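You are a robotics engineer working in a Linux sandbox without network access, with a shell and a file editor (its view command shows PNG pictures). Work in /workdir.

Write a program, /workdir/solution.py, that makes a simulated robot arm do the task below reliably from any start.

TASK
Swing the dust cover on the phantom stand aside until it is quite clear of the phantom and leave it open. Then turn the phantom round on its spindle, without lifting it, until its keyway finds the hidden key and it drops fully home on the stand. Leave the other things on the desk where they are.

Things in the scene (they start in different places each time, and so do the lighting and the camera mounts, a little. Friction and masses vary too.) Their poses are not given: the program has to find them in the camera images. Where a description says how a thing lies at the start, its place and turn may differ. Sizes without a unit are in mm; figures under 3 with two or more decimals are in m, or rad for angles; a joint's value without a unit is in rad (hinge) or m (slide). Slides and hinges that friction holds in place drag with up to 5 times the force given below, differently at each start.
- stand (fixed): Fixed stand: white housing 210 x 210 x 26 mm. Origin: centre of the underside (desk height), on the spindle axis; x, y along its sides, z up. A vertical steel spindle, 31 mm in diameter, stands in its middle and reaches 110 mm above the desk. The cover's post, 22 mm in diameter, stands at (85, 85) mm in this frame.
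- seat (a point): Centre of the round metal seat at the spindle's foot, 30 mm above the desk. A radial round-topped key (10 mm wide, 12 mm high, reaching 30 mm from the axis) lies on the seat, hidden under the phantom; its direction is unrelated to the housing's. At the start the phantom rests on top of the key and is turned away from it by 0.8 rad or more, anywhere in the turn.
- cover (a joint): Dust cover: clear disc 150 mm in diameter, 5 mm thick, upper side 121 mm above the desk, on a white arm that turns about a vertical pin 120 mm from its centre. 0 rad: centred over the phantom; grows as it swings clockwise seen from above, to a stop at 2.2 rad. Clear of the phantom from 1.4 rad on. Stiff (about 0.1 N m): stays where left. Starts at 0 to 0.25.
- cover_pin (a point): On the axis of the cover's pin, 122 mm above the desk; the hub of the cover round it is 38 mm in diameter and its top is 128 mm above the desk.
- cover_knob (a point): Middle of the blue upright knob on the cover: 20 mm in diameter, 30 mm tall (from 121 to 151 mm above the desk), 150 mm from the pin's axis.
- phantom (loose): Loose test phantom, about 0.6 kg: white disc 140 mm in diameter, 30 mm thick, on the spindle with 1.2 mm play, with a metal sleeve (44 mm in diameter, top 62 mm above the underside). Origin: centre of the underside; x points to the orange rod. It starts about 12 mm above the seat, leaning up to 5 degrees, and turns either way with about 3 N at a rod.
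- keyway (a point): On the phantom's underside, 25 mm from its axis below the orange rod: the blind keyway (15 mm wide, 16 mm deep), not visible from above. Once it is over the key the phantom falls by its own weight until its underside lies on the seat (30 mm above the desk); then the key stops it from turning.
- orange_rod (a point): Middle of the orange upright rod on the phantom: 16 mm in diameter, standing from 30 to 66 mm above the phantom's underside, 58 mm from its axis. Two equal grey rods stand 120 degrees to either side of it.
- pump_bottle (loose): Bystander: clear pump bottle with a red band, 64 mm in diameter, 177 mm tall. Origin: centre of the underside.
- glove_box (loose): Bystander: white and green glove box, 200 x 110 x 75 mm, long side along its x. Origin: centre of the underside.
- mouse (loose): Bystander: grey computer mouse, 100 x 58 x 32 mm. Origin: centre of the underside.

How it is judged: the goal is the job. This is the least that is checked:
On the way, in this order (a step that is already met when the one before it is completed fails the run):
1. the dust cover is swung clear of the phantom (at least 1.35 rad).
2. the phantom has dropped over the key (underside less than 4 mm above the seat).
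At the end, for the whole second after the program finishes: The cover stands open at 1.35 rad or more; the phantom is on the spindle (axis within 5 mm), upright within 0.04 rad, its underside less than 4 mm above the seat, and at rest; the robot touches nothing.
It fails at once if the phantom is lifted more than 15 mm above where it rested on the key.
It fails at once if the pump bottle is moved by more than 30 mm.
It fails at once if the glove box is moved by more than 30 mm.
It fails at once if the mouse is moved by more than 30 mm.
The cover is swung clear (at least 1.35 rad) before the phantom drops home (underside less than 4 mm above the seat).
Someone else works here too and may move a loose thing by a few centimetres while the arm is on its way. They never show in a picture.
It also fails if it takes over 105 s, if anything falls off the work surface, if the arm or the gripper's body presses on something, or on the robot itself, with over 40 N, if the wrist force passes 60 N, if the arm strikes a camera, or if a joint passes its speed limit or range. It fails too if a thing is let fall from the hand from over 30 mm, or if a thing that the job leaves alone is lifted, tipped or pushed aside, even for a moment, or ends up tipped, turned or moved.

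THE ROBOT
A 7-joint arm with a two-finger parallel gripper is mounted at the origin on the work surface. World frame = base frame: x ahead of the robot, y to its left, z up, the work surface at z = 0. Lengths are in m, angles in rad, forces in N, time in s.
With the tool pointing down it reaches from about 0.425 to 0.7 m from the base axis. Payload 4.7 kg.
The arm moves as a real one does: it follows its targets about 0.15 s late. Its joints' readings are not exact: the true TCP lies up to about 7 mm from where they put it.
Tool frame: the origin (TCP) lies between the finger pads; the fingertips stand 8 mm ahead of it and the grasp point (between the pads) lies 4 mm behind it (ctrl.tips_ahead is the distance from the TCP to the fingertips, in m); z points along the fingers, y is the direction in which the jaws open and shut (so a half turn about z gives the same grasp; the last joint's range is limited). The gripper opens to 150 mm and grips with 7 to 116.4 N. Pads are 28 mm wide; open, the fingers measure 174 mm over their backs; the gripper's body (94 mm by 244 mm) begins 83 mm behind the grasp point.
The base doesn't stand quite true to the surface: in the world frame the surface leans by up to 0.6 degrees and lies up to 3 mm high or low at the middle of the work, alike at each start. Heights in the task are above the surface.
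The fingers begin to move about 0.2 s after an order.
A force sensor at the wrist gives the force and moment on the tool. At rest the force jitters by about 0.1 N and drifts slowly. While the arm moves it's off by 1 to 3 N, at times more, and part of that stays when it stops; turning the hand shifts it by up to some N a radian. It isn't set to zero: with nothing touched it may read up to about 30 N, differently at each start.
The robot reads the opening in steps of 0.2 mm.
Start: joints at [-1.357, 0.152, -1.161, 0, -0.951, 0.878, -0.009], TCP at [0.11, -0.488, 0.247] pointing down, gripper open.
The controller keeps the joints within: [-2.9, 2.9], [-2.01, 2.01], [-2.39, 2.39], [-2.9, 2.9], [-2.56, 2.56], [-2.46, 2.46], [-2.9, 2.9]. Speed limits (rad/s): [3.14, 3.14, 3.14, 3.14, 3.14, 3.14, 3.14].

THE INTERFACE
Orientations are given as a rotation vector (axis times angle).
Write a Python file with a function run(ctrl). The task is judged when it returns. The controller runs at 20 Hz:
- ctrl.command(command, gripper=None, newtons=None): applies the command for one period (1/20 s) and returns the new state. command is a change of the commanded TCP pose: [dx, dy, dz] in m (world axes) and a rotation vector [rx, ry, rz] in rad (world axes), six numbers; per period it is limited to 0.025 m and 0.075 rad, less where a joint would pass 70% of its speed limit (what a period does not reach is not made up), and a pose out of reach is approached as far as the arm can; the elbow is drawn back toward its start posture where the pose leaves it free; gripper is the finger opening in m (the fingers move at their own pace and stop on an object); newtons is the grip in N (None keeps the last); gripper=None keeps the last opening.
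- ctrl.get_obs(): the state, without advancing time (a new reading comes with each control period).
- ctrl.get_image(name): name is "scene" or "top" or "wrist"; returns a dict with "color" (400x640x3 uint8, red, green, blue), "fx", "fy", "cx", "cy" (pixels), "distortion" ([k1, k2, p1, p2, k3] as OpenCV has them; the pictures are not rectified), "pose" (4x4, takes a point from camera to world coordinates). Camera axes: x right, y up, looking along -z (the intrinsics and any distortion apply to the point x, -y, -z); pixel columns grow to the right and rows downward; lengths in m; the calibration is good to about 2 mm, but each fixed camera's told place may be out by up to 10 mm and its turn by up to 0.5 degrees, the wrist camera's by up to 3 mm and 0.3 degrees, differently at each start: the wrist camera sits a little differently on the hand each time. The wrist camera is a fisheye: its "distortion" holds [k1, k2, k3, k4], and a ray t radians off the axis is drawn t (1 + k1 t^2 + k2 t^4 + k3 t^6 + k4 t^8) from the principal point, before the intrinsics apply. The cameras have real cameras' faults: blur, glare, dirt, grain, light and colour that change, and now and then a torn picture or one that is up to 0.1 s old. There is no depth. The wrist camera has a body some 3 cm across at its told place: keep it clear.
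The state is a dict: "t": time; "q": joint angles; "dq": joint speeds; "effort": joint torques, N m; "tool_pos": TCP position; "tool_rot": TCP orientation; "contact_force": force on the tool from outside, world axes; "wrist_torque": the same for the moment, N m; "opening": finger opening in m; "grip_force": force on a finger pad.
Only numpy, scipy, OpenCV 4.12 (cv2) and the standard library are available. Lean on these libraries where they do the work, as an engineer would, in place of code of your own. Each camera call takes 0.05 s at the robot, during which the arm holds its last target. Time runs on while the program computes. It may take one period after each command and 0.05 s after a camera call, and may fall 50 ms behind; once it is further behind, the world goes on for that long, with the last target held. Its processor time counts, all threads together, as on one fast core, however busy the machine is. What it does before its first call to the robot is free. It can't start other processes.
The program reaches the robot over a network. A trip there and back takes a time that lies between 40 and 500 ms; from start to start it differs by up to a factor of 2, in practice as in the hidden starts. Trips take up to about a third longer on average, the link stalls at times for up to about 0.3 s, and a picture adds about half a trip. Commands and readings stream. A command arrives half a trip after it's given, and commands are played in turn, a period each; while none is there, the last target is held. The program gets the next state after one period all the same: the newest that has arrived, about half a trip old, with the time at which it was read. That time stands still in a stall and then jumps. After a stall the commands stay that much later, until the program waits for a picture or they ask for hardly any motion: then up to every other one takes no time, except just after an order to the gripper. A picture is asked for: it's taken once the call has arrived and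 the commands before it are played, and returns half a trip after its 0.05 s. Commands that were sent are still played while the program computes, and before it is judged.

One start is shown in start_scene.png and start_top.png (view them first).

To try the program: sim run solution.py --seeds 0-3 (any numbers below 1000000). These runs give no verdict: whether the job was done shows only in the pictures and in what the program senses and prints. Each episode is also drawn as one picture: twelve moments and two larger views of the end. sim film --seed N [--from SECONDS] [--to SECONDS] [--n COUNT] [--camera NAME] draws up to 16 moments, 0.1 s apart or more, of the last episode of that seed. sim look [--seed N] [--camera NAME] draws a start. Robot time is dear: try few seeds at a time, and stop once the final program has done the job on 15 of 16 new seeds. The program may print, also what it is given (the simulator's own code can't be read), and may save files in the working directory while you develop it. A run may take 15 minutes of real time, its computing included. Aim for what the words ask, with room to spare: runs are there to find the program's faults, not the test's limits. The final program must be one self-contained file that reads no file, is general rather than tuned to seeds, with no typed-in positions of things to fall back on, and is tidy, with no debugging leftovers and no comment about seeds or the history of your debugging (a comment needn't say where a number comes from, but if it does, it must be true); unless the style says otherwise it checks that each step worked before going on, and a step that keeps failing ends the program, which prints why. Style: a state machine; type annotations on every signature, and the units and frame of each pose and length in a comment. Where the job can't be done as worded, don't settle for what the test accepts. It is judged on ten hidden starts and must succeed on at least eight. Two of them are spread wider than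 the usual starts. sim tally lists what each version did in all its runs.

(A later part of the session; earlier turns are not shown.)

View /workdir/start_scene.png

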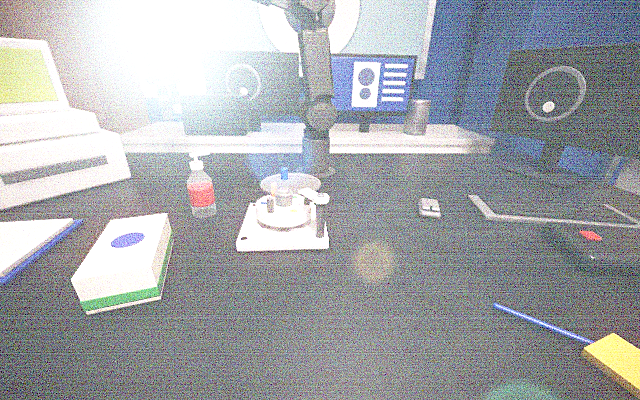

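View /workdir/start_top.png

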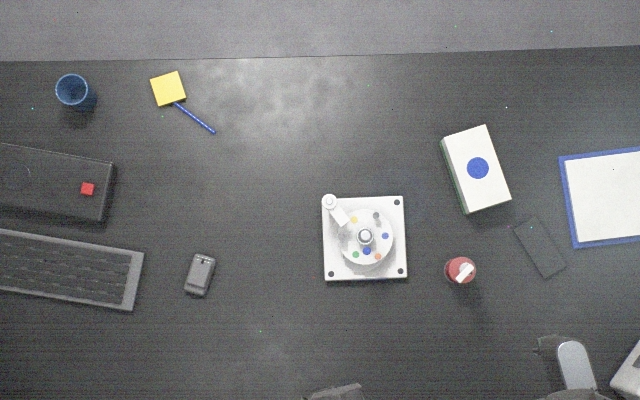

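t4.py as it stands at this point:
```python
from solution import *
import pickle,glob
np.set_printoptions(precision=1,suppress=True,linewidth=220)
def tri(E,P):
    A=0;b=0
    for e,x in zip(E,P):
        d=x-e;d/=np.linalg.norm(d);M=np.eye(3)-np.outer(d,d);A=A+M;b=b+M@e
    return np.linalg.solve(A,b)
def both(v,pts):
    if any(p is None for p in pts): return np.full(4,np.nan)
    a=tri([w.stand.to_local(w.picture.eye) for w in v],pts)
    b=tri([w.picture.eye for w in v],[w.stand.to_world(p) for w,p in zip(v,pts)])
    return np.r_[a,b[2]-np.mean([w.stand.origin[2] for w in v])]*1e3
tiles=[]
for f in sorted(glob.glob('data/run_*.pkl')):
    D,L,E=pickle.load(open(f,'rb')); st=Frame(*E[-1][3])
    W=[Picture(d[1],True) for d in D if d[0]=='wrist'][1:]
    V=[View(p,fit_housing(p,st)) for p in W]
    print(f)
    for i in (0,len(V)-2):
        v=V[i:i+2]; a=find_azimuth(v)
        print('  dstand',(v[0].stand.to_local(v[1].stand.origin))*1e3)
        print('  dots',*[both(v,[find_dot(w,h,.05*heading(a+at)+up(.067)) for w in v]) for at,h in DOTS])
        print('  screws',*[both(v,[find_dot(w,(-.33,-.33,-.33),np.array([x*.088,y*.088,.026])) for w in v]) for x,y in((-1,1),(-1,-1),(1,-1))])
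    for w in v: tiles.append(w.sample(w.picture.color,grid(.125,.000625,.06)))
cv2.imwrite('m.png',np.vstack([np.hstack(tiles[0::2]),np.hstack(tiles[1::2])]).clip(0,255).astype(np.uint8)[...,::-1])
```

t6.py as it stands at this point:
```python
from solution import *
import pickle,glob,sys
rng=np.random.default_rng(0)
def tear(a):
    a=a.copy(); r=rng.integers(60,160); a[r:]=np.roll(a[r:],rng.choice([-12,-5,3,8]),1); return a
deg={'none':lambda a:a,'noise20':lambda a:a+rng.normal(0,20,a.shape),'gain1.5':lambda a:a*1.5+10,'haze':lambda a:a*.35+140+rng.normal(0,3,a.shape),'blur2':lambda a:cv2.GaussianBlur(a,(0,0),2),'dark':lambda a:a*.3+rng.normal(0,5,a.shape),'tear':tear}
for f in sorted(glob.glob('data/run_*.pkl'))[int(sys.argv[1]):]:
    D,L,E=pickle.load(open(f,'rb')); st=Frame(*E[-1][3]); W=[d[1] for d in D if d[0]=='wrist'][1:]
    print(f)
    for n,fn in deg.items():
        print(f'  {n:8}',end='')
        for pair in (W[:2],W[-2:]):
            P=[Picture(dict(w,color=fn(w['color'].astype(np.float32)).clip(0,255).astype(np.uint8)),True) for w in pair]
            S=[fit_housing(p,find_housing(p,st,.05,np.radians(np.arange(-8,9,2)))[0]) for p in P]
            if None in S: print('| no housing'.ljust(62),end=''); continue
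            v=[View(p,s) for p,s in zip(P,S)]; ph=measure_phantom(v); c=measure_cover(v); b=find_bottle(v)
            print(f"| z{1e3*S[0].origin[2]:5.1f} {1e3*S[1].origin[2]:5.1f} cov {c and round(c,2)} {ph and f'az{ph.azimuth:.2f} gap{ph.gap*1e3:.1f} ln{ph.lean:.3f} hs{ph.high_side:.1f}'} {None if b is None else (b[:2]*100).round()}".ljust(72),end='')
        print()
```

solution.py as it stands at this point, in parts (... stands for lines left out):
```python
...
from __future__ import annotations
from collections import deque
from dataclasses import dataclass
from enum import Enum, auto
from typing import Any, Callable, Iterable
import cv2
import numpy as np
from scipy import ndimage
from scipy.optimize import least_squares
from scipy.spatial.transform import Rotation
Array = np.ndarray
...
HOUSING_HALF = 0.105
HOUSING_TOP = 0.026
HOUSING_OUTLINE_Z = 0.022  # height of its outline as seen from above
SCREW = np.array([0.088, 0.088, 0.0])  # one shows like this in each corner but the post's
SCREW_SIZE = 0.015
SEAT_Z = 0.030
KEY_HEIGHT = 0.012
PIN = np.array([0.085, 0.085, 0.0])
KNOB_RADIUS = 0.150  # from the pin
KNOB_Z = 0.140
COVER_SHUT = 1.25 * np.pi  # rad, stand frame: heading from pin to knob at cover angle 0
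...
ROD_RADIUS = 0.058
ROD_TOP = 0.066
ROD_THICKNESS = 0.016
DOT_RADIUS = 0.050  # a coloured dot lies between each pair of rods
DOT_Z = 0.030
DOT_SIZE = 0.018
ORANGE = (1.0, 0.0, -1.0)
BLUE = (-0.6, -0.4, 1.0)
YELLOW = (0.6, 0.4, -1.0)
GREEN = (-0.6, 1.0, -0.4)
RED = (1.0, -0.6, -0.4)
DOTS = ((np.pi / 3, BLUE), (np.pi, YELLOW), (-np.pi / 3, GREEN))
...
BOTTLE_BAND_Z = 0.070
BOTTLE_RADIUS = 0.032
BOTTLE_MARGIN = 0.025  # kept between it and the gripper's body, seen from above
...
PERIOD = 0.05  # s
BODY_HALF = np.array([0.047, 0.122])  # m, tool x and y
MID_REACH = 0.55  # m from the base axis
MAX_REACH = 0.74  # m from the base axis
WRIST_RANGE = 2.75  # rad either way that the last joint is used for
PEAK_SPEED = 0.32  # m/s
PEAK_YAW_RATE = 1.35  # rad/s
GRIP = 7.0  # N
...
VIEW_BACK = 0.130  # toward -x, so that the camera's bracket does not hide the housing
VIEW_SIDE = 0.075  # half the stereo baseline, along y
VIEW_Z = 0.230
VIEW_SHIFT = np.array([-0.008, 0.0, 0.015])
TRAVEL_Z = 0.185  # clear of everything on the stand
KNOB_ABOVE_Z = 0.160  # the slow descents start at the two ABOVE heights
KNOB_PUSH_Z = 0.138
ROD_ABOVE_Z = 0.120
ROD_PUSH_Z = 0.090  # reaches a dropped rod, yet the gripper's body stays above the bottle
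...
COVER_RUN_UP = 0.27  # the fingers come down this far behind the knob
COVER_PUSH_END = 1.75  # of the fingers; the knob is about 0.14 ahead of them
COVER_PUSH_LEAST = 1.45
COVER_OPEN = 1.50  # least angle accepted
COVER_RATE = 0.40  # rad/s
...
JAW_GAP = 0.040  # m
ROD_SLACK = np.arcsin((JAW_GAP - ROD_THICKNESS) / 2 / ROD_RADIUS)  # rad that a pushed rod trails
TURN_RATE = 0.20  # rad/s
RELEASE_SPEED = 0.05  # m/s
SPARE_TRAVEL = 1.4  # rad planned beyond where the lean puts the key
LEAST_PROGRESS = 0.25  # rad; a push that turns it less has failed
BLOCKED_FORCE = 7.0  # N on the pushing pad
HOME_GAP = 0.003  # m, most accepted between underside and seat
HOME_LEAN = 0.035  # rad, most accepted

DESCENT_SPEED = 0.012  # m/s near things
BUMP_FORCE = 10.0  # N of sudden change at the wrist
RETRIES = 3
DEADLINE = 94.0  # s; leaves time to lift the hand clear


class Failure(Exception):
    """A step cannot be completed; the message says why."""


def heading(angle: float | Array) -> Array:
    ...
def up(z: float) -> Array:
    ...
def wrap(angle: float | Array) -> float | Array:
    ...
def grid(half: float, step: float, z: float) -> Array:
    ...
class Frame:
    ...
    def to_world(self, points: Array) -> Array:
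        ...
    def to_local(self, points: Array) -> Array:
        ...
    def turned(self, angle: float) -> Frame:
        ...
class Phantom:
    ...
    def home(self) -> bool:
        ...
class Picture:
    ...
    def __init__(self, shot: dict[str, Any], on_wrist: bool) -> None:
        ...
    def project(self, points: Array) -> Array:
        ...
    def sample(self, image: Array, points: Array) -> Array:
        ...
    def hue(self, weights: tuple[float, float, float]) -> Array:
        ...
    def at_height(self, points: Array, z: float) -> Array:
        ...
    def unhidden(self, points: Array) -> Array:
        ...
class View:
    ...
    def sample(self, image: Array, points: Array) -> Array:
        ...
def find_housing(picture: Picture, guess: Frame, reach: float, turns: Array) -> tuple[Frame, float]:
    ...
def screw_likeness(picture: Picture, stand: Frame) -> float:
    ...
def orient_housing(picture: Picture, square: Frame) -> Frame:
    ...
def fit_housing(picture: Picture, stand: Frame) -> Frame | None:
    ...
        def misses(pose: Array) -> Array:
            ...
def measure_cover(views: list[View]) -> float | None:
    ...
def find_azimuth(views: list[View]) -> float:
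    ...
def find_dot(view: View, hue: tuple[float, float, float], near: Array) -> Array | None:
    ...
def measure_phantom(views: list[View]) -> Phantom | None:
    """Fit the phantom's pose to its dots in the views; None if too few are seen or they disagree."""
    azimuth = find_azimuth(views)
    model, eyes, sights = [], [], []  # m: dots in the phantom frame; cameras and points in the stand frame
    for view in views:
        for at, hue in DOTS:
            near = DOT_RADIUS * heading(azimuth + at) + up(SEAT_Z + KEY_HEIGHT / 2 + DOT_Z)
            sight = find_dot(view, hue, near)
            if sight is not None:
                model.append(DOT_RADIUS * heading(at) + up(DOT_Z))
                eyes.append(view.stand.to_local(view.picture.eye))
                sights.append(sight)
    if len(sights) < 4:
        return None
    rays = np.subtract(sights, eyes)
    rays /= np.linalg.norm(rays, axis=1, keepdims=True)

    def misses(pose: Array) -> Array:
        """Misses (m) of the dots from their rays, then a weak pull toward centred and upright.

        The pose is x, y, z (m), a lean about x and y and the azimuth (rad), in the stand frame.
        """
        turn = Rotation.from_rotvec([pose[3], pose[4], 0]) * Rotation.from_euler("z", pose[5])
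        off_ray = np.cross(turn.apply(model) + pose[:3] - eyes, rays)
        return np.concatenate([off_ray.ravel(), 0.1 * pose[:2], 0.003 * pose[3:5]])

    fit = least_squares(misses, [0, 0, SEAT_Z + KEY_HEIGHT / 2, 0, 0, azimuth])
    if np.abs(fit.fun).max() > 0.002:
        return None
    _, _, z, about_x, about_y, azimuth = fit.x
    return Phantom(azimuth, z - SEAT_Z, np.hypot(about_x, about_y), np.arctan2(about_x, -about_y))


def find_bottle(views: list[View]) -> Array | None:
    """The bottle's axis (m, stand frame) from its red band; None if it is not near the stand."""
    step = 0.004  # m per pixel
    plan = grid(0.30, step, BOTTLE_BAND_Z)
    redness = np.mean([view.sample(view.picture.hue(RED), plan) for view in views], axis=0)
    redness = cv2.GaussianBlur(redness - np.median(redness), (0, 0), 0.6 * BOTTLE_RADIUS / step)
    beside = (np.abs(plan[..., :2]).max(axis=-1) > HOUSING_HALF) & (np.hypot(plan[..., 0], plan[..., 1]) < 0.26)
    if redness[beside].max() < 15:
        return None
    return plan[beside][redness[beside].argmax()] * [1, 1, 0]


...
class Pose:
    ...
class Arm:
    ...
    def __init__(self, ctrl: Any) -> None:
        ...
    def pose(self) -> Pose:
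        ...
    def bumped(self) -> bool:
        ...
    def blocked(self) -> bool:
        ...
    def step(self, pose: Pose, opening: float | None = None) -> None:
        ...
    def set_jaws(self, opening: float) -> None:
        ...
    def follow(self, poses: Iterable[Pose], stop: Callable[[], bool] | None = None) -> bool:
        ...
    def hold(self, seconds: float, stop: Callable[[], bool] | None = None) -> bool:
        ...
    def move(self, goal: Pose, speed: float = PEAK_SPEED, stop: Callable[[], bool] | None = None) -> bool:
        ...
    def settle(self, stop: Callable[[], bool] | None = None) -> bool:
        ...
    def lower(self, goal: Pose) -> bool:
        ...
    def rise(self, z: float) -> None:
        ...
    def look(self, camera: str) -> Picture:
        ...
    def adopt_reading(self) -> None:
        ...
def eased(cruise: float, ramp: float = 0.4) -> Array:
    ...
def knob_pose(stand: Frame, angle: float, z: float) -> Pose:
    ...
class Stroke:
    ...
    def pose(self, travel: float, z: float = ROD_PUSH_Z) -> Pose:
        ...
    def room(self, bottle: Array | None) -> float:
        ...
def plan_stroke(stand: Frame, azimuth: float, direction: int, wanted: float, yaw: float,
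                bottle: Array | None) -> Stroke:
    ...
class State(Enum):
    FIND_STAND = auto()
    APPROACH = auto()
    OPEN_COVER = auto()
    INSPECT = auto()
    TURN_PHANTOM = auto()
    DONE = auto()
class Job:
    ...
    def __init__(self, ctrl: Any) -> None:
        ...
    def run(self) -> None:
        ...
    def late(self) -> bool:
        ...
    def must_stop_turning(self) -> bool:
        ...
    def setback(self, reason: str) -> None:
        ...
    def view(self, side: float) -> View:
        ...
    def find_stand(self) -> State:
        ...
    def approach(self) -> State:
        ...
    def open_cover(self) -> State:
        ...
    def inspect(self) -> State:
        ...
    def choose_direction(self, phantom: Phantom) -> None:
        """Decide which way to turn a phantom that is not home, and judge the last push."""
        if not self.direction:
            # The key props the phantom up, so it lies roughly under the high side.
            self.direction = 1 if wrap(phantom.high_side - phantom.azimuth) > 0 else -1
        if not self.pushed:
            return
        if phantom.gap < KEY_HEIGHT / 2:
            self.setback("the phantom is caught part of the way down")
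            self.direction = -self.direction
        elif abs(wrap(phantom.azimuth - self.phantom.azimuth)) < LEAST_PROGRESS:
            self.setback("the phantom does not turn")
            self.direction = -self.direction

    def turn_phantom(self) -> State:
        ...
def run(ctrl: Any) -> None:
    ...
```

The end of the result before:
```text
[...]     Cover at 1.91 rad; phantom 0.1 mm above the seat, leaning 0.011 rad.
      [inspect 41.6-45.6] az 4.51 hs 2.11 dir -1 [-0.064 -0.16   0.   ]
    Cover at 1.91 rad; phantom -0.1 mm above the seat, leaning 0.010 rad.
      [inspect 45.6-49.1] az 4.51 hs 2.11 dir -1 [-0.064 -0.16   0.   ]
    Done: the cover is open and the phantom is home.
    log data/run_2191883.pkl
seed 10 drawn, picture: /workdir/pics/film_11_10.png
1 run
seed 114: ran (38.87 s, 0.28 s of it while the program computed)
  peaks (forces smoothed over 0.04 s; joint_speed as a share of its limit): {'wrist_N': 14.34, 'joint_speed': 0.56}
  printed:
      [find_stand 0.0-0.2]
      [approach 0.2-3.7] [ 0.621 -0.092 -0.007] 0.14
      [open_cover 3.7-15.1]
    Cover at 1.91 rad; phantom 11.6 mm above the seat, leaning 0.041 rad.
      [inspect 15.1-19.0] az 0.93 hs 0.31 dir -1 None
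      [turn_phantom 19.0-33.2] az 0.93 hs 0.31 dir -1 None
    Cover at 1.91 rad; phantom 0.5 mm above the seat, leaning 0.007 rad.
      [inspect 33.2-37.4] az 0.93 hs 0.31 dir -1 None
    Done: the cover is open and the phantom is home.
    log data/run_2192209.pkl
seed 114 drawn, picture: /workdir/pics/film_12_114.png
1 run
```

```bash
cd /workdir; sed 's/self.direction = 1 if wrap(phantom.high_side - phantom.azimuth) > 0 else -1/self.direction = -1 if wrap(phantom.high_side - phantom.azimuth) > 0 else 1/' dev.py > dev_wrong.py; sim run dev_wrong.py --seeds 31
```

```text
seed 31: ran (86.18 s, 0.4 s of it while the program computed)
  peaks (forces smoothed over 0.04 s; joint_speed as a share of its limit): {'wrist_N': 13.02, 'joint_speed': 0.57}
  printed:
      [find_stand 0.0-0.2]
      [approach 0.2-3.5] [ 0.539 -0.18  -0.005] -0.03
      [open_cover 3.5-14.9]
    Cover at 1.90 rad; phantom 10.6 mm above the seat, leaning 0.048 rad.
      [inspect 14.9-18.9] az 3.30 hs -1.96 dir -1 [-0.084 -0.18   0.   ]
      [turn_phantom 18.9-37.5] az 3.30 hs -1.96 dir -1 [-0.084 -0.18   0.   ]
    Cover at 1.90 rad; phantom 10.6 mm above the seat, leaning 0.062 rad.
      [inspect 37.5-41.4] az 1.32 hs -2.07 dir -1 [-0.084 -0.18   0.   ]
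      [turn_phantom 41.4-60.6] az 1.32 hs -2.07 dir -1 [-0.084 -0.18   0.   ]
    Cover at 1.90 rad; phantom 10.8 mm above the seat, leaning 0.047 rad.
      [inspect 60.6-64.5] az 5.50 hs -2.07 dir -1 [-0.084 -0.18   0.   ]
      [turn_phantom 64.5-80.8] az 5.50 hs -2.07 dir -1 [-0.084 -0.18   0.   ]
    Cover at 1.90 rad; phantom 0.1 mm above the seat, leaning 0.008 rad.
      [inspect 80.8-84.7] az 5.50 hs -2.07 dir -1 [-0.084 -0.18   0.   ]
    Done: the cover is open and the phantom is home.
    log data/run_2192985.pkl
seed 31 drawn, picture: /workdir/pics/film_13_31.png
1 run
```

```bash
cd /workdir; sim run solution.py --seeds 5000-5003
```

```text
seed 5000: ran (39.62 s, 0.25 s of it while the program computed)
  peaks (forces smoothed over 0.04 s; joint_speed as a share of its limit): {'wrist_N': 12.05, 'joint_speed': 0.43}
  printed:
    Cover at 1.92 rad; phantom 11.3 mm above the seat, leaning 0.050 rad.
    Cover at 1.91 rad; phantom 0.7 mm above the seat, leaning 0.011 rad.
    Done: the cover is open and the phantom is home.
seed 5001: ran (50.59 s, 0.23 s of it while the program computed)
  peaks (forces smoothed over 0.04 s; joint_speed as a share of its limit): {'wrist_N': 14.25, 'joint_speed': 0.52}
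  printed:
    Cover at 1.89 rad; phantom 11.5 mm above the seat, leaning 0.055 rad.
    Cover at 1.90 rad; phantom 1.3 mm above the seat, leaning 0.007 rad.
    Done: the cover is open and the phantom is home.
seed 5002: ran (45.47 s, 0.21 s of it while the program computed)
  peaks (forces smoothed over 0.04 s; joint_speed as a share of its limit): {'wrist_N': 8.31, 'joint_speed': 0.47}
  printed:
    Cover at 1.90 rad; phantom 11.6 mm above the seat, leaning 0.052 rad.
    Cover at 1.90 rad; phantom 0.5 mm above the seat, leaning 0.012 rad.
    Done: the cover is open and the phantom is home.
seed 5003: ran (52.15 s, 0.2 s of it while the program computed)
  peaks (forces smoothed over 0.04 s; joint_speed as a share of its limit): {'wrist_N': 13.01, 'joint_speed': 0.5}
  printed:
    Cover at 1.90 rad; phantom 10.0 mm above the seat, leaning 0.052 rad.
    Cover at 1.90 rad; phantom -0.6 mm above the seat, leaning 0.010 rad.
    Done: the cover is open and the phantom is home.
seed 5000 drawn, picture: /workdir/pics/film_17_5000.png
seed 5001 drawn, picture: /workdir/pics/film_17_5001.png
seed 5002 drawn, picture: /workdir/pics/film_17_5002.png
seed 5003 drawn, picture: /workdir/pics/film_17_5003.png
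4 run
```

View /workdir/pics/film_17_5003.png

```bash
cd /workdir; sim run solution.py --seeds 5004-5007
```

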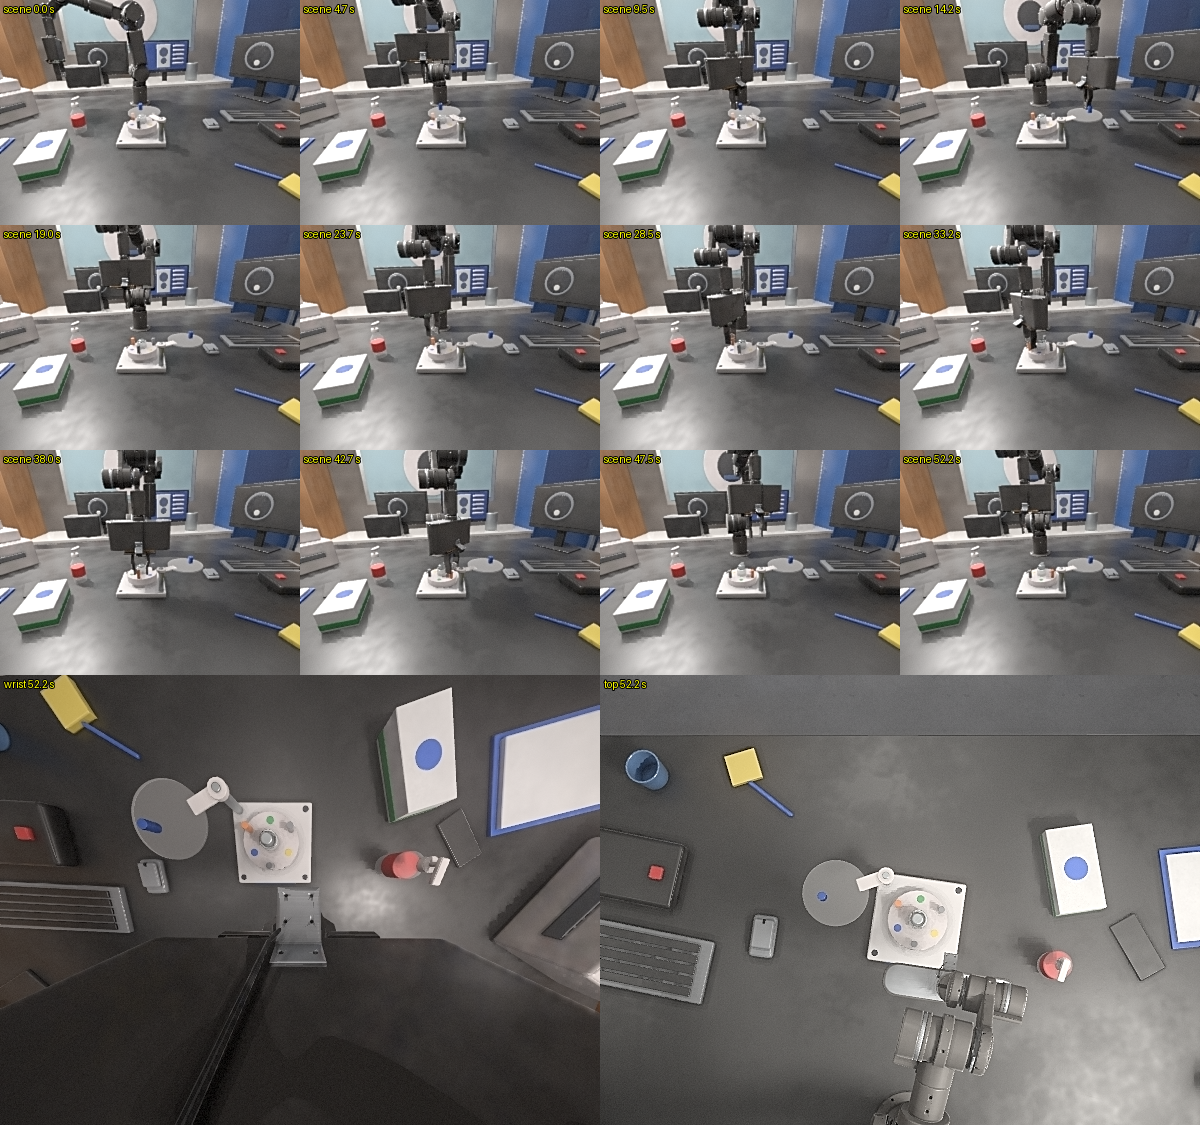

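```text
seed 5004: ran (40.58 s, 0.21 s of it while the program computed)
  peaks (forces smoothed over 0.04 s; joint_speed as a share of its limit): {'wrist_N': 11.88, 'joint_speed': 0.53}
  printed:
    Cover at 1.88 rad; phantom 9.9 mm above the seat, leaning 0.022 rad.
    Cover at 1.88 rad; phantom -0.9 mm above the seat, leaning 0.010 rad.
    Done: the cover is open and the phantom is home.
seed 5005: ran (47.83 s, 0.19 s of it while the program computed)
  peaks (forces smoothed over 0.04 s; joint_speed as a share of its limit): {'wrist_N': 16.33, 'joint_speed': 0.52}
  printed:
    Cover at 1.91 rad; phantom 10.2 mm above the seat, leaning 0.068 rad.
    Cover at 1.91 rad; phantom 0.4 mm above the seat, leaning 0.003 rad.
    Done: the cover is open and the phantom is home.
seed 5006: ran (40.08 s, 0.2 s of it while the program computed)
  peaks (forces smoothed over 0.04 s; joint_speed as a share of its limit): {'wrist_N': 13.22, 'joint_speed': 0.48}
  printed:
    Cover at 1.89 rad; phantom 9.7 mm above the seat, leaning 0.044 rad.
    Cover at 1.89 rad; phantom -0.7 mm above the seat, leaning 0.016 rad.
    Done: the cover is open and the phantom is home.
seed 5007: ran (97.46 s, 0.29 s of it while the program computed)
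  peaks (forces smoothed over 0.04 s; joint_speed as a share of its limit): {'wrist_N': 16.05, 'joint_speed': 0.52}
  printed:
    Cover at 1.92 rad; phantom 8.9 mm above the seat, leaning 0.108 rad.
    Cover at 1.89 rad; phantom -1.4 mm above the seat, leaning 0.049 rad.
    Trying again: the phantom is caught part of the way down.
    Cover at 1.93 rad; phantom -1.1 mm above the seat, leaning 0.044 rad.
    Trying again: the phantom is caught part of the way down.
    Cover at 1.91 rad; phantom -1.9 mm above the seat, leaning 0.055 rad.
    Trying again: the phantom is caught part of the way down.
    Cover at 1.90 rad; phantom -1.1 mm above the seat, leaning 0.030 rad.
    Done: the cover is open and the phantom is home.
seed 5004 drawn, picture: /workdir/pics/film_21_5004.png
seed 5005 drawn, picture: /workdir/pics/film_21_5005.png
seed 5006 drawn, picture: /workdir/pics/film_21_5006.png
seed 5007 drawn, picture: /workdir/pics/film_21_5007.png
4 run
```

```bash
cd /workdir; sed 's/^DEADLINE = 94.0/DEADLINE = 94.0; RETRIES = 0/' dev.py > dev_short.py; sim run dev_short.py --seeds 5007; sed -i "s/sorted(glob.glob('data\/run_\*.pkl'))/sorted(glob.glob('data\/run_*.pkl'))[-3:]/" t4.py; python3 t4.py
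```

View /workdir/m.png

```text
seed 5007: ran (48.4 s, 0.25 s of it while the program computed)
  peaks (forces smoothed over 0.04 s; joint_speed as a share of its limit): {'wrist_N': 13.92, 'joint_speed': 0.52}
  printed:
      [find_stand 0.0-0.2]
      [approach 0.2-4.1] [0.614 0.003 0.   ] 0.04
      [open_cover 4.1-15.6]
    Cover at 1.91 rad; phantom 9.0 mm above the seat, leaning 0.108 rad.
      [inspect 15.6-19.7] az 0.03 hs 2.56 dir 1 [0.14  0.144 0.   ]
      [turn_phantom 19.7-42.2] az 0.03 hs 2.56 dir 1 [0.14  0.144 0.   ]
    Cover at 1.92 rad; phantom -1.5 mm above the seat, leaning 0.052 rad.
    Stopped in INSPECT: the phantom is caught part of the way down.
    log data/run_2194888.pkl
seed 5007 drawn, picture: /workdir/pics/film_22_5007.png
1 run
data/run_2192209.pkl
  dstand [-1.1 -1.  -0.3]
  dots [-18.6  45.2  70.4  73. ] [-29.1 -41.5  68.4  70.9] [50.9 -6.9 72.5 74.4]
  screws [-88.2  87.7  27.5  31.2] [-88.  -89.2  25.8  28.9] [ 88.1 -88.8  25.3  27.1]
  dstand [ 0.  -0.  -0.1]
  dots [ 13.9  22.4 123.7 127.5] [-48.8  -0.3  73.6 100.6] [ 19.7 -46.   82.3  72.9]
  screws [-90.5  98.5   0.5  59.8] [-89.6 -90.   -1.2  34.2] [ 60.2 -85.7 104.8  67.9]
data/run_2192985.pkl
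  dstand [-1.7 -1.4  0.5]
  dots [-16.6 -47.2  73.   76.4] [51.7  7.3 68.4 70.6] [-30.1  38.6  69.8  73. ]
  screws [nan nan nan nan] [nan nan nan nan] [ 88.9 -87.9  25.8  28.2]
  dstand [ 0.1 -0.  -0.2]
  dots [ 18.5 -37.5  85.6  92. ] [28.5 41.3 68.3 62.4] [-47.3   4.6  71.   86.3]
  screws [-78.1  85.7 147.9 170.5] [-89.3 -97.3   5.   41.5] [ 108.6 -111.5  -31.3  -46. ]
data/run_2194888.pkl
  dstand [-0.8  0.2 -1.7]
  dots [nan nan nan nan] [nan nan nan nan] [ 27.7 -44.4  61.7  60.6]
  screws [nan nan nan nan] [-85.9 -88.4  24.9  24.3] [ 87.8 -87.5  25.8  23.7]
  dstand [-0.3  0.1  0. ]
  dots [-42.8 -12.8  95.2 182.6] [ 81.3 -67.4 -82.3  65.1] [  46.6   31.1 -182.4   94.3]
  screws [-86.9  87.   20.2 112.4] [-79.4 -50.7 118.5 149.6] [ 94.5 -95.4   6.3 104.5]
```

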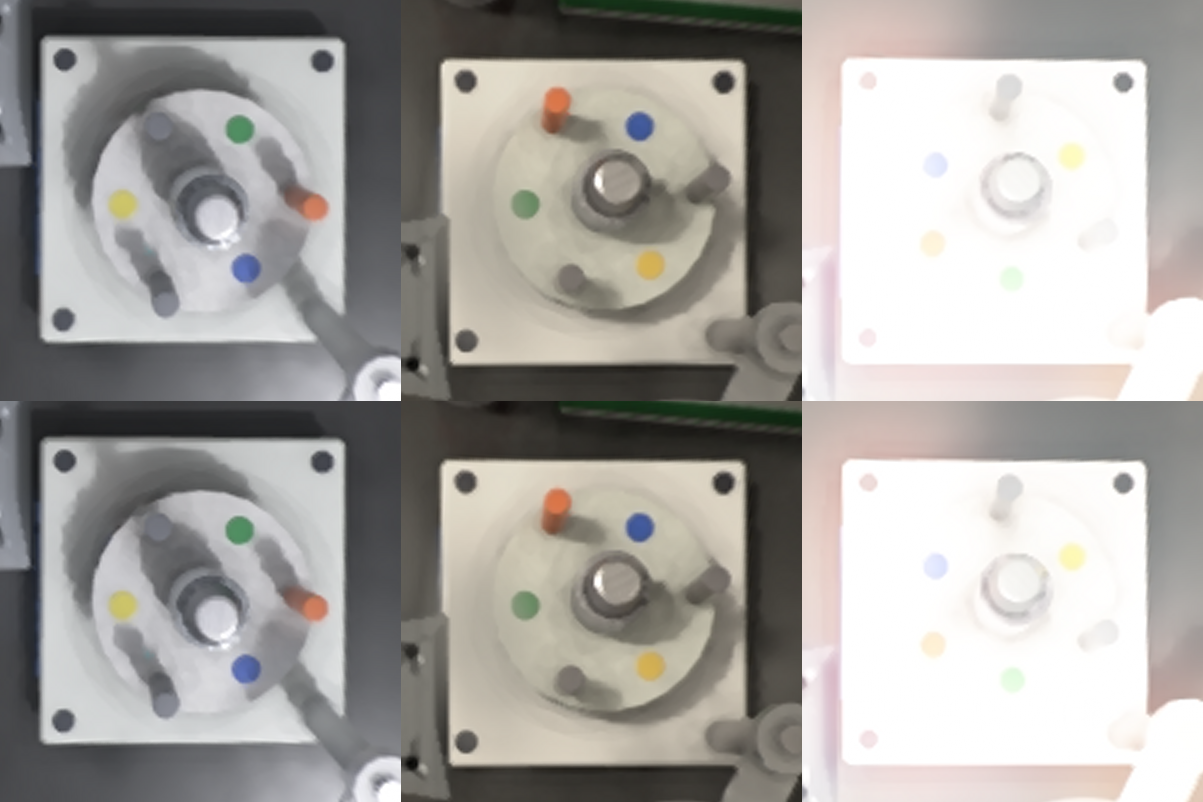

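```bash
cd /workdir; cat > pairs.py <<'E'
from solution import *
import pickle,glob
def pairs(f):
    D,L,E=pickle.load(open(f,'rb')); out=[]
    for n,t0,t1,st in E:
        if n!='inspect': continue
        W=[d[1] for d in D if d[0]=='wrist' and t0<d[2]['t']<=t1+.01]
        far=[w for w in W if np.linalg.norm(w['pose'][:3,3]-W[-1]['pose'][:3,3])>.08]
        st=Frame(*st); P=[Picture(w,True) for w in (far[-1],W[-1])]
        out.append([View(p,fit_housing(p,find_housing(p,st,.05,np.radians(np.arange(-8,9,2)))[0])) for p in P])
    else:
        if len(D) and D[-1][2]['t']>E[-1][2]+1:
            W=[d[1] for d in D if d[0]=='wrist' and d[2]['t']>E[-1][2]]; st=Frame(*E[-1][3])
            far=[w for w in W if np.linalg.norm(w['pose'][:3,3]-W[-1]['pose'][:3,3])>.08]
            P=[Picture(w,True) for w in (far[-1],W[-1])]
            out.append([View(p,fit_housing(p,find_housing(p,st,.05,np.radians(np.arange(-8,9,2)))[0])) for p in P])
    return out
E
cat > t8.py <<'E'
from pairs import *
np.set_printoptions(precision=1,suppress=True,linewidth=220)
V=pairs('data/run_2194888.pkl')
for v in V:
    a=find_azimuth(v); print(measure_phantom(v), v[0].stand.to_local(v[1].stand.origin)*1e3)
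    for w in v:
        print('  ',w.stand.to_local(w.picture.eye)*1e3,[None if (x:=find_dot(w,h,.05*heading(a+at)+up(.066))) is None else x*1e3 for at,h in DOTS])
cv2.imwrite('m.png',np.vstack([np.hstack([w.picture.color for w in v]) for v in V]).astype(np.uint8)[...,::-1])
E
python3 t8.py
```

View /workdir/m.png

```text
Phantom(azimuth=np.float64(0.026921984124822117), gap=np.float64(0.009038127871282983), lean=np.float64(0.10849461997775911), high_side=np.float64(2.5645438772958373)) [ 0.9 -0.3  1.3]
   [-55.4  78.  434.5] [array([25.6, 42. , 66. ]), array([-48.3,  -4.1,  66. ]), array([ 26.4, -43. ,  66. ])]
   [-56.4 -73.6 432.6] [array([25.6, 43.7, 66. ]), array([-48.4,  -1.3,  66. ]), array([ 26.4, -42.6,  66. ])]
Phantom(azimuth=np.float64(2.548154053013139), gap=np.float64(-0.0014654342641343722), lean=np.float64(0.052137751409788935), high_side=np.float64(2.699884113165804)) [-1.   0.3 -1.5]
   [-56.6 -73.6 431.5] [array([-41.9, -23.1,  66. ]), array([ 40.5, -28.8,  66. ]), array([ 5. , 47.2, 66. ])]
   [-55.5  76.2 432.5] [array([-41.7, -20.4,  66. ]), array([ 41.9, -26.1,  66. ]), array([ 5.4, 49.4, 66. ])]
```

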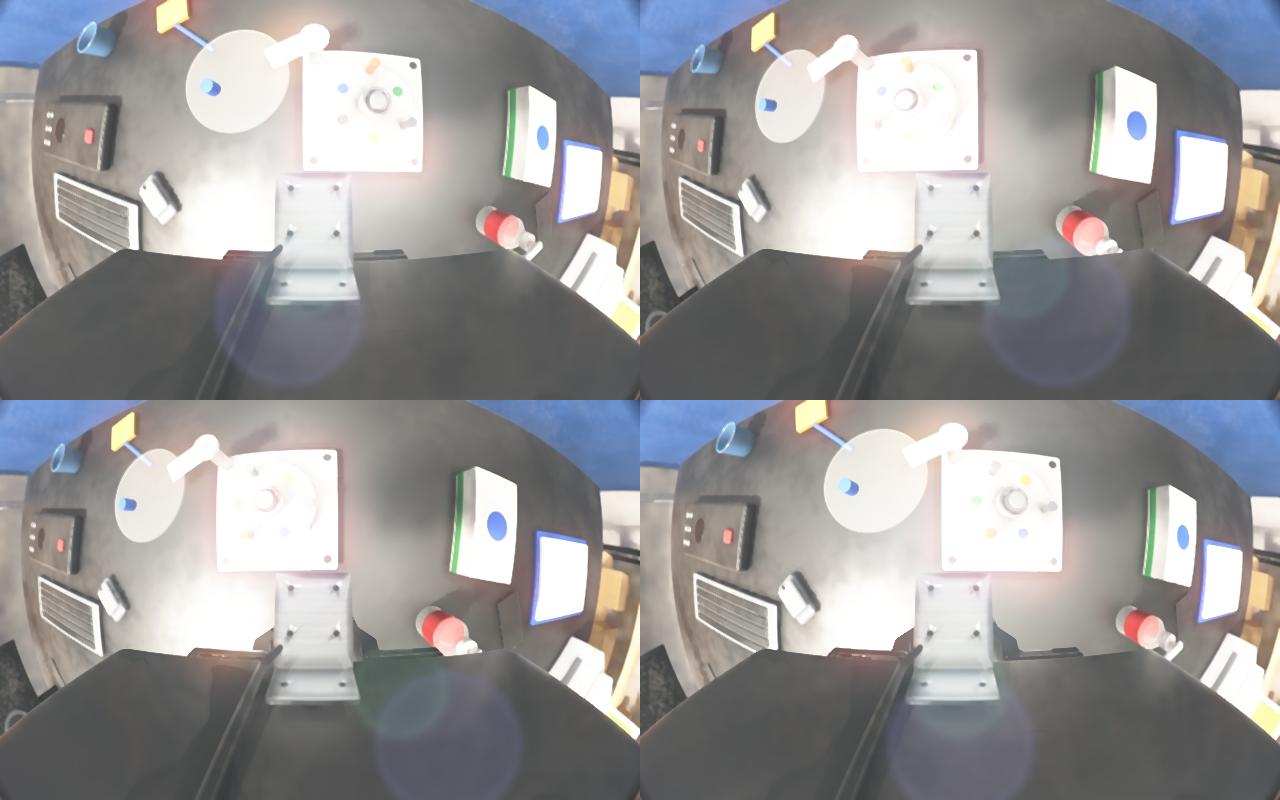

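```bash
cd /workdir; cp solution.py v1.py; python3 - <<'E'
s=open('solution.py').read()
def rep(a,b):
    global s
    assert s.count(a)>=1,a
    s=s.replace(a,b)
rep('''        """Misses (m) of the dots from their rays, then a weak pull toward centred and upright.

        The pose is x, y, z (m), a lean about x and y and the azimuth (rad), in the stand frame.
        """
        turn = Rotation.from_rotvec([pose[3], pose[4], 0]) * Rotation.from_euler("z", pose[5])
        off_ray = np.cross(turn.apply(model) + pose[:3] - eyes, rays)
        return np.concatenate([off_ray.ravel(), 0.1 * pose[:2], 0.003 * pose[3:5]])

    fit = least_squares(misses, [0, 0, SEAT_Z + KEY_HEIGHT / 2, 0, 0, azimuth])
''','''        """Misses (m) of the dots from their rays, then a weak pull toward the nominal values.

        The pose is x, y, z (m), a lean about x and y and the azimuth (rad), in the stand frame,
        and a stretch of the dots' circle: glare changes its apparent size, which is not a lean.
        """
        turn = Rotation.from_rotvec([pose[3], pose[4], 0]) * Rotation.from_euler("z", pose[5])
        dots = turn.apply(np.multiply(model, [1 + pose[6], 1 + pose[6], 1])) + pose[:3]
        return np.concatenate([np.cross(dots - eyes, rays).ravel(), 0.05 * pose[:2], 0.003 * pose[[3, 4, 6]]])

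    fit = least_squares(misses, [0, 0, SEAT_Z + KEY_HEIGHT / 2, 0, 0, azimuth, 0])
''')
rep("_, _, z, about_x, about_y, azimuth = fit.x","z, about_x, about_y, azimuth = fit.x[2:6]")
rep('''    redness = cv2.GaussianBlur(redness - np.median(redness), (0, 0), 0.6 * BOTTLE_RADIUS / step)
''','''    size = BOTTLE_RADIUS / step
    redness = cv2.GaussianBlur(redness, (0, 0), 0.6 * size) - cv2.GaussianBlur(redness, (0, 0), 2 * size)
''')
open('solution.py','w').write(s)
E
cat > t9.py <<'E'
from pairs import *
import v1
f=lambda p:p and f'az{p.azimuth:5.2f} gap{p.gap*1e3:5.1f} ln{p.lean:.3f} hs{p.high_side%6.283:.2f}'
for fn in sorted(glob.glob('data/run_*.pkl')):
    print(fn)
    for v in pairs(fn)[:3]:
        plan=grid(.3,.004,.07); r=np.mean([w.sample(w.picture.hue(RED),plan) for w in v],0); r=cv2.GaussianBlur(r,(0,0),4.8)-cv2.GaussianBlur(r,(0,0),16)
        m=(np.abs(plan[...,:2]).max(-1)>.105)&(np.hypot(plan[...,0],plan[...,1])<.26)
        print('  ',f(v1.measure_phantom(v)),'|',f(measure_phantom(v)),round(r[m].max()),plan[m][r[m].argmax()][:2])
E
python3 t9.py
```

```text
data/run_2181354.pkl
   az 2.26 gap  9.4 ln0.068 hs1.92 | az 2.26 gap 10.5 ln0.063 hs1.57 5 [0.092 0.228]
   az 1.30 gap -1.3 ln0.027 hs2.79 | az 1.30 gap -0.7 ln0.016 hs2.83 5 [0.092 0.236]
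data/run_2182184.pkl
   az 4.98 gap 11.2 ln0.051 hs3.55 | az 4.98 gap 11.3 ln0.051 hs3.56 48 [ 0.04  -0.188]
   az 3.35 gap  0.9 ln0.013 hs3.76 | az 3.35 gap  0.7 ln0.014 hs3.76 49 [ 0.04  -0.188]
   az 3.63 gap  0.8 ln0.014 hs3.94 | az 3.63 gap  0.6 ln0.015 hs3.79 45 [ 0.044 -0.192]
data/run_2182772.pkl
   az 3.30 gap 10.7 ln0.049 hs4.29 | az 3.30 gap 10.3 ln0.053 hs4.24 48 [-0.084 -0.18 ]
   az 4.40 gap  0.4 ln0.010 hs2.72 | az 4.40 gap  0.5 ln0.009 hs2.62 49 [-0.084 -0.184]
   az 4.11 gap  0.4 ln0.015 hs2.83 | az 4.11 gap  0.4 ln0.012 hs2.77 48 [-0.084 -0.18 ]
data/run_2183173.pkl
   az 4.51 gap  9.6 ln0.073 hs2.04 | az 4.51 gap  9.7 ln0.073 hs2.00 54 [-0.064 -0.16 ]
   az 2.01 gap -0.2 ln0.012 hs2.68 | az 2.01 gap -0.1 ln0.009 hs2.60 54 [-0.064 -0.16 ]
data/run_2183726.pkl
   az 4.64 gap 11.0 ln0.058 hs0.73 | az 4.64 gap 10.5 ln0.057 hs0.79 17 [-0.06  -0.252]
   az 0.62 gap  0.7 ln0.012 hs1.98 | az 0.62 gap  0.4 ln0.013 hs2.24 18 [-0.06  -0.252]
   az 0.34 gap  0.7 ln0.010 hs1.68 | az 0.34 gap  0.5 ln0.010 hs1.88 18 [-0.06  -0.252]
data/run_2189120.pkl
   az 5.26 gap 11.1 ln0.039 hs0.93 | az 5.26 gap 11.0 ln0.040 hs0.94 4 [0.096 0.128]
   az 0.74 gap  0.4 ln0.008 hs1.86 | az 0.74 gap -0.1 ln0.010 hs2.38 4 [0.096 0.132]
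data/run_2189621.pkl
   az 0.65 gap  8.2 ln0.090 hs4.08 | az 0.65 gap  8.7 ln0.079 hs4.16 7 [-0.124  0.004]
   az 4.27 gap -1.4 ln0.022 hs3.45 | az 4.27 gap -0.9 ln0.010 hs3.85 8 [-0.124  0.004]
data/run_2189963.pkl
   az 0.83 gap 10.3 ln0.048 hs0.29 | az 0.83 gap  9.8 ln0.045 hs0.33 2 [0.088 0.244]
   az 6.16 gap  0.4 ln0.020 hs3.24 | az 6.16 gap  0.2 ln0.024 hs3.17 3 [0.096 0.24 ]
data/run_2191883.pkl
   az 4.51 gap  9.7 ln0.070 hs2.10 | az 4.51 gap  9.6 ln0.071 hs2.10 54 [-0.064 -0.16 ]
   az 2.08 gap  0.1 ln0.010 hs3.07 | az 2.08 gap  0.4 ln0.002 hs3.15 55 [-0.064 -0.16 ]
   az 2.08 gap -0.1 ln0.010 hs3.52 | az 2.08 gap  0.1 ln0.005 hs4.28 55 [-0.06 -0.16]
data/run_2192209.pkl
   az 0.93 gap 11.6 ln0.041 hs0.33 | az 0.93 gap 11.2 ln0.038 hs0.37 3 [-0.076 -0.248]
   az 6.24 gap  0.5 ln0.007 hs1.46 | az 6.24 gap  0.6 ln0.007 hs1.21 3 [-0.076 -0.248]
data/run_2192985.pkl
   az 3.30 gap 10.6 ln0.048 hs4.33 | az 3.30 gap 10.2 ln0.053 hs4.25 48 [-0.084 -0.18 ]
   az 1.32 gap 10.6 ln0.062 hs4.21 | az 1.32 gap 10.1 ln0.066 hs4.15 47 [-0.084 -0.18 ]
   az 5.50 gap 10.8 ln0.047 hs4.22 | az 5.50 gap 10.5 ln0.050 hs4.17 48 [-0.084 -0.18 ]
data/run_2194888.pkl
   az 0.03 gap  9.0 ln0.108 hs2.56 | az 0.03 gap 10.1 ln0.083 hs2.38 9 [0.136 0.148]
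   az 2.55 gap -1.5 ln0.052 hs2.70 | az 2.55 gap -0.2 ln0.034 hs2.12 9 [-0.064 -0.116]
```

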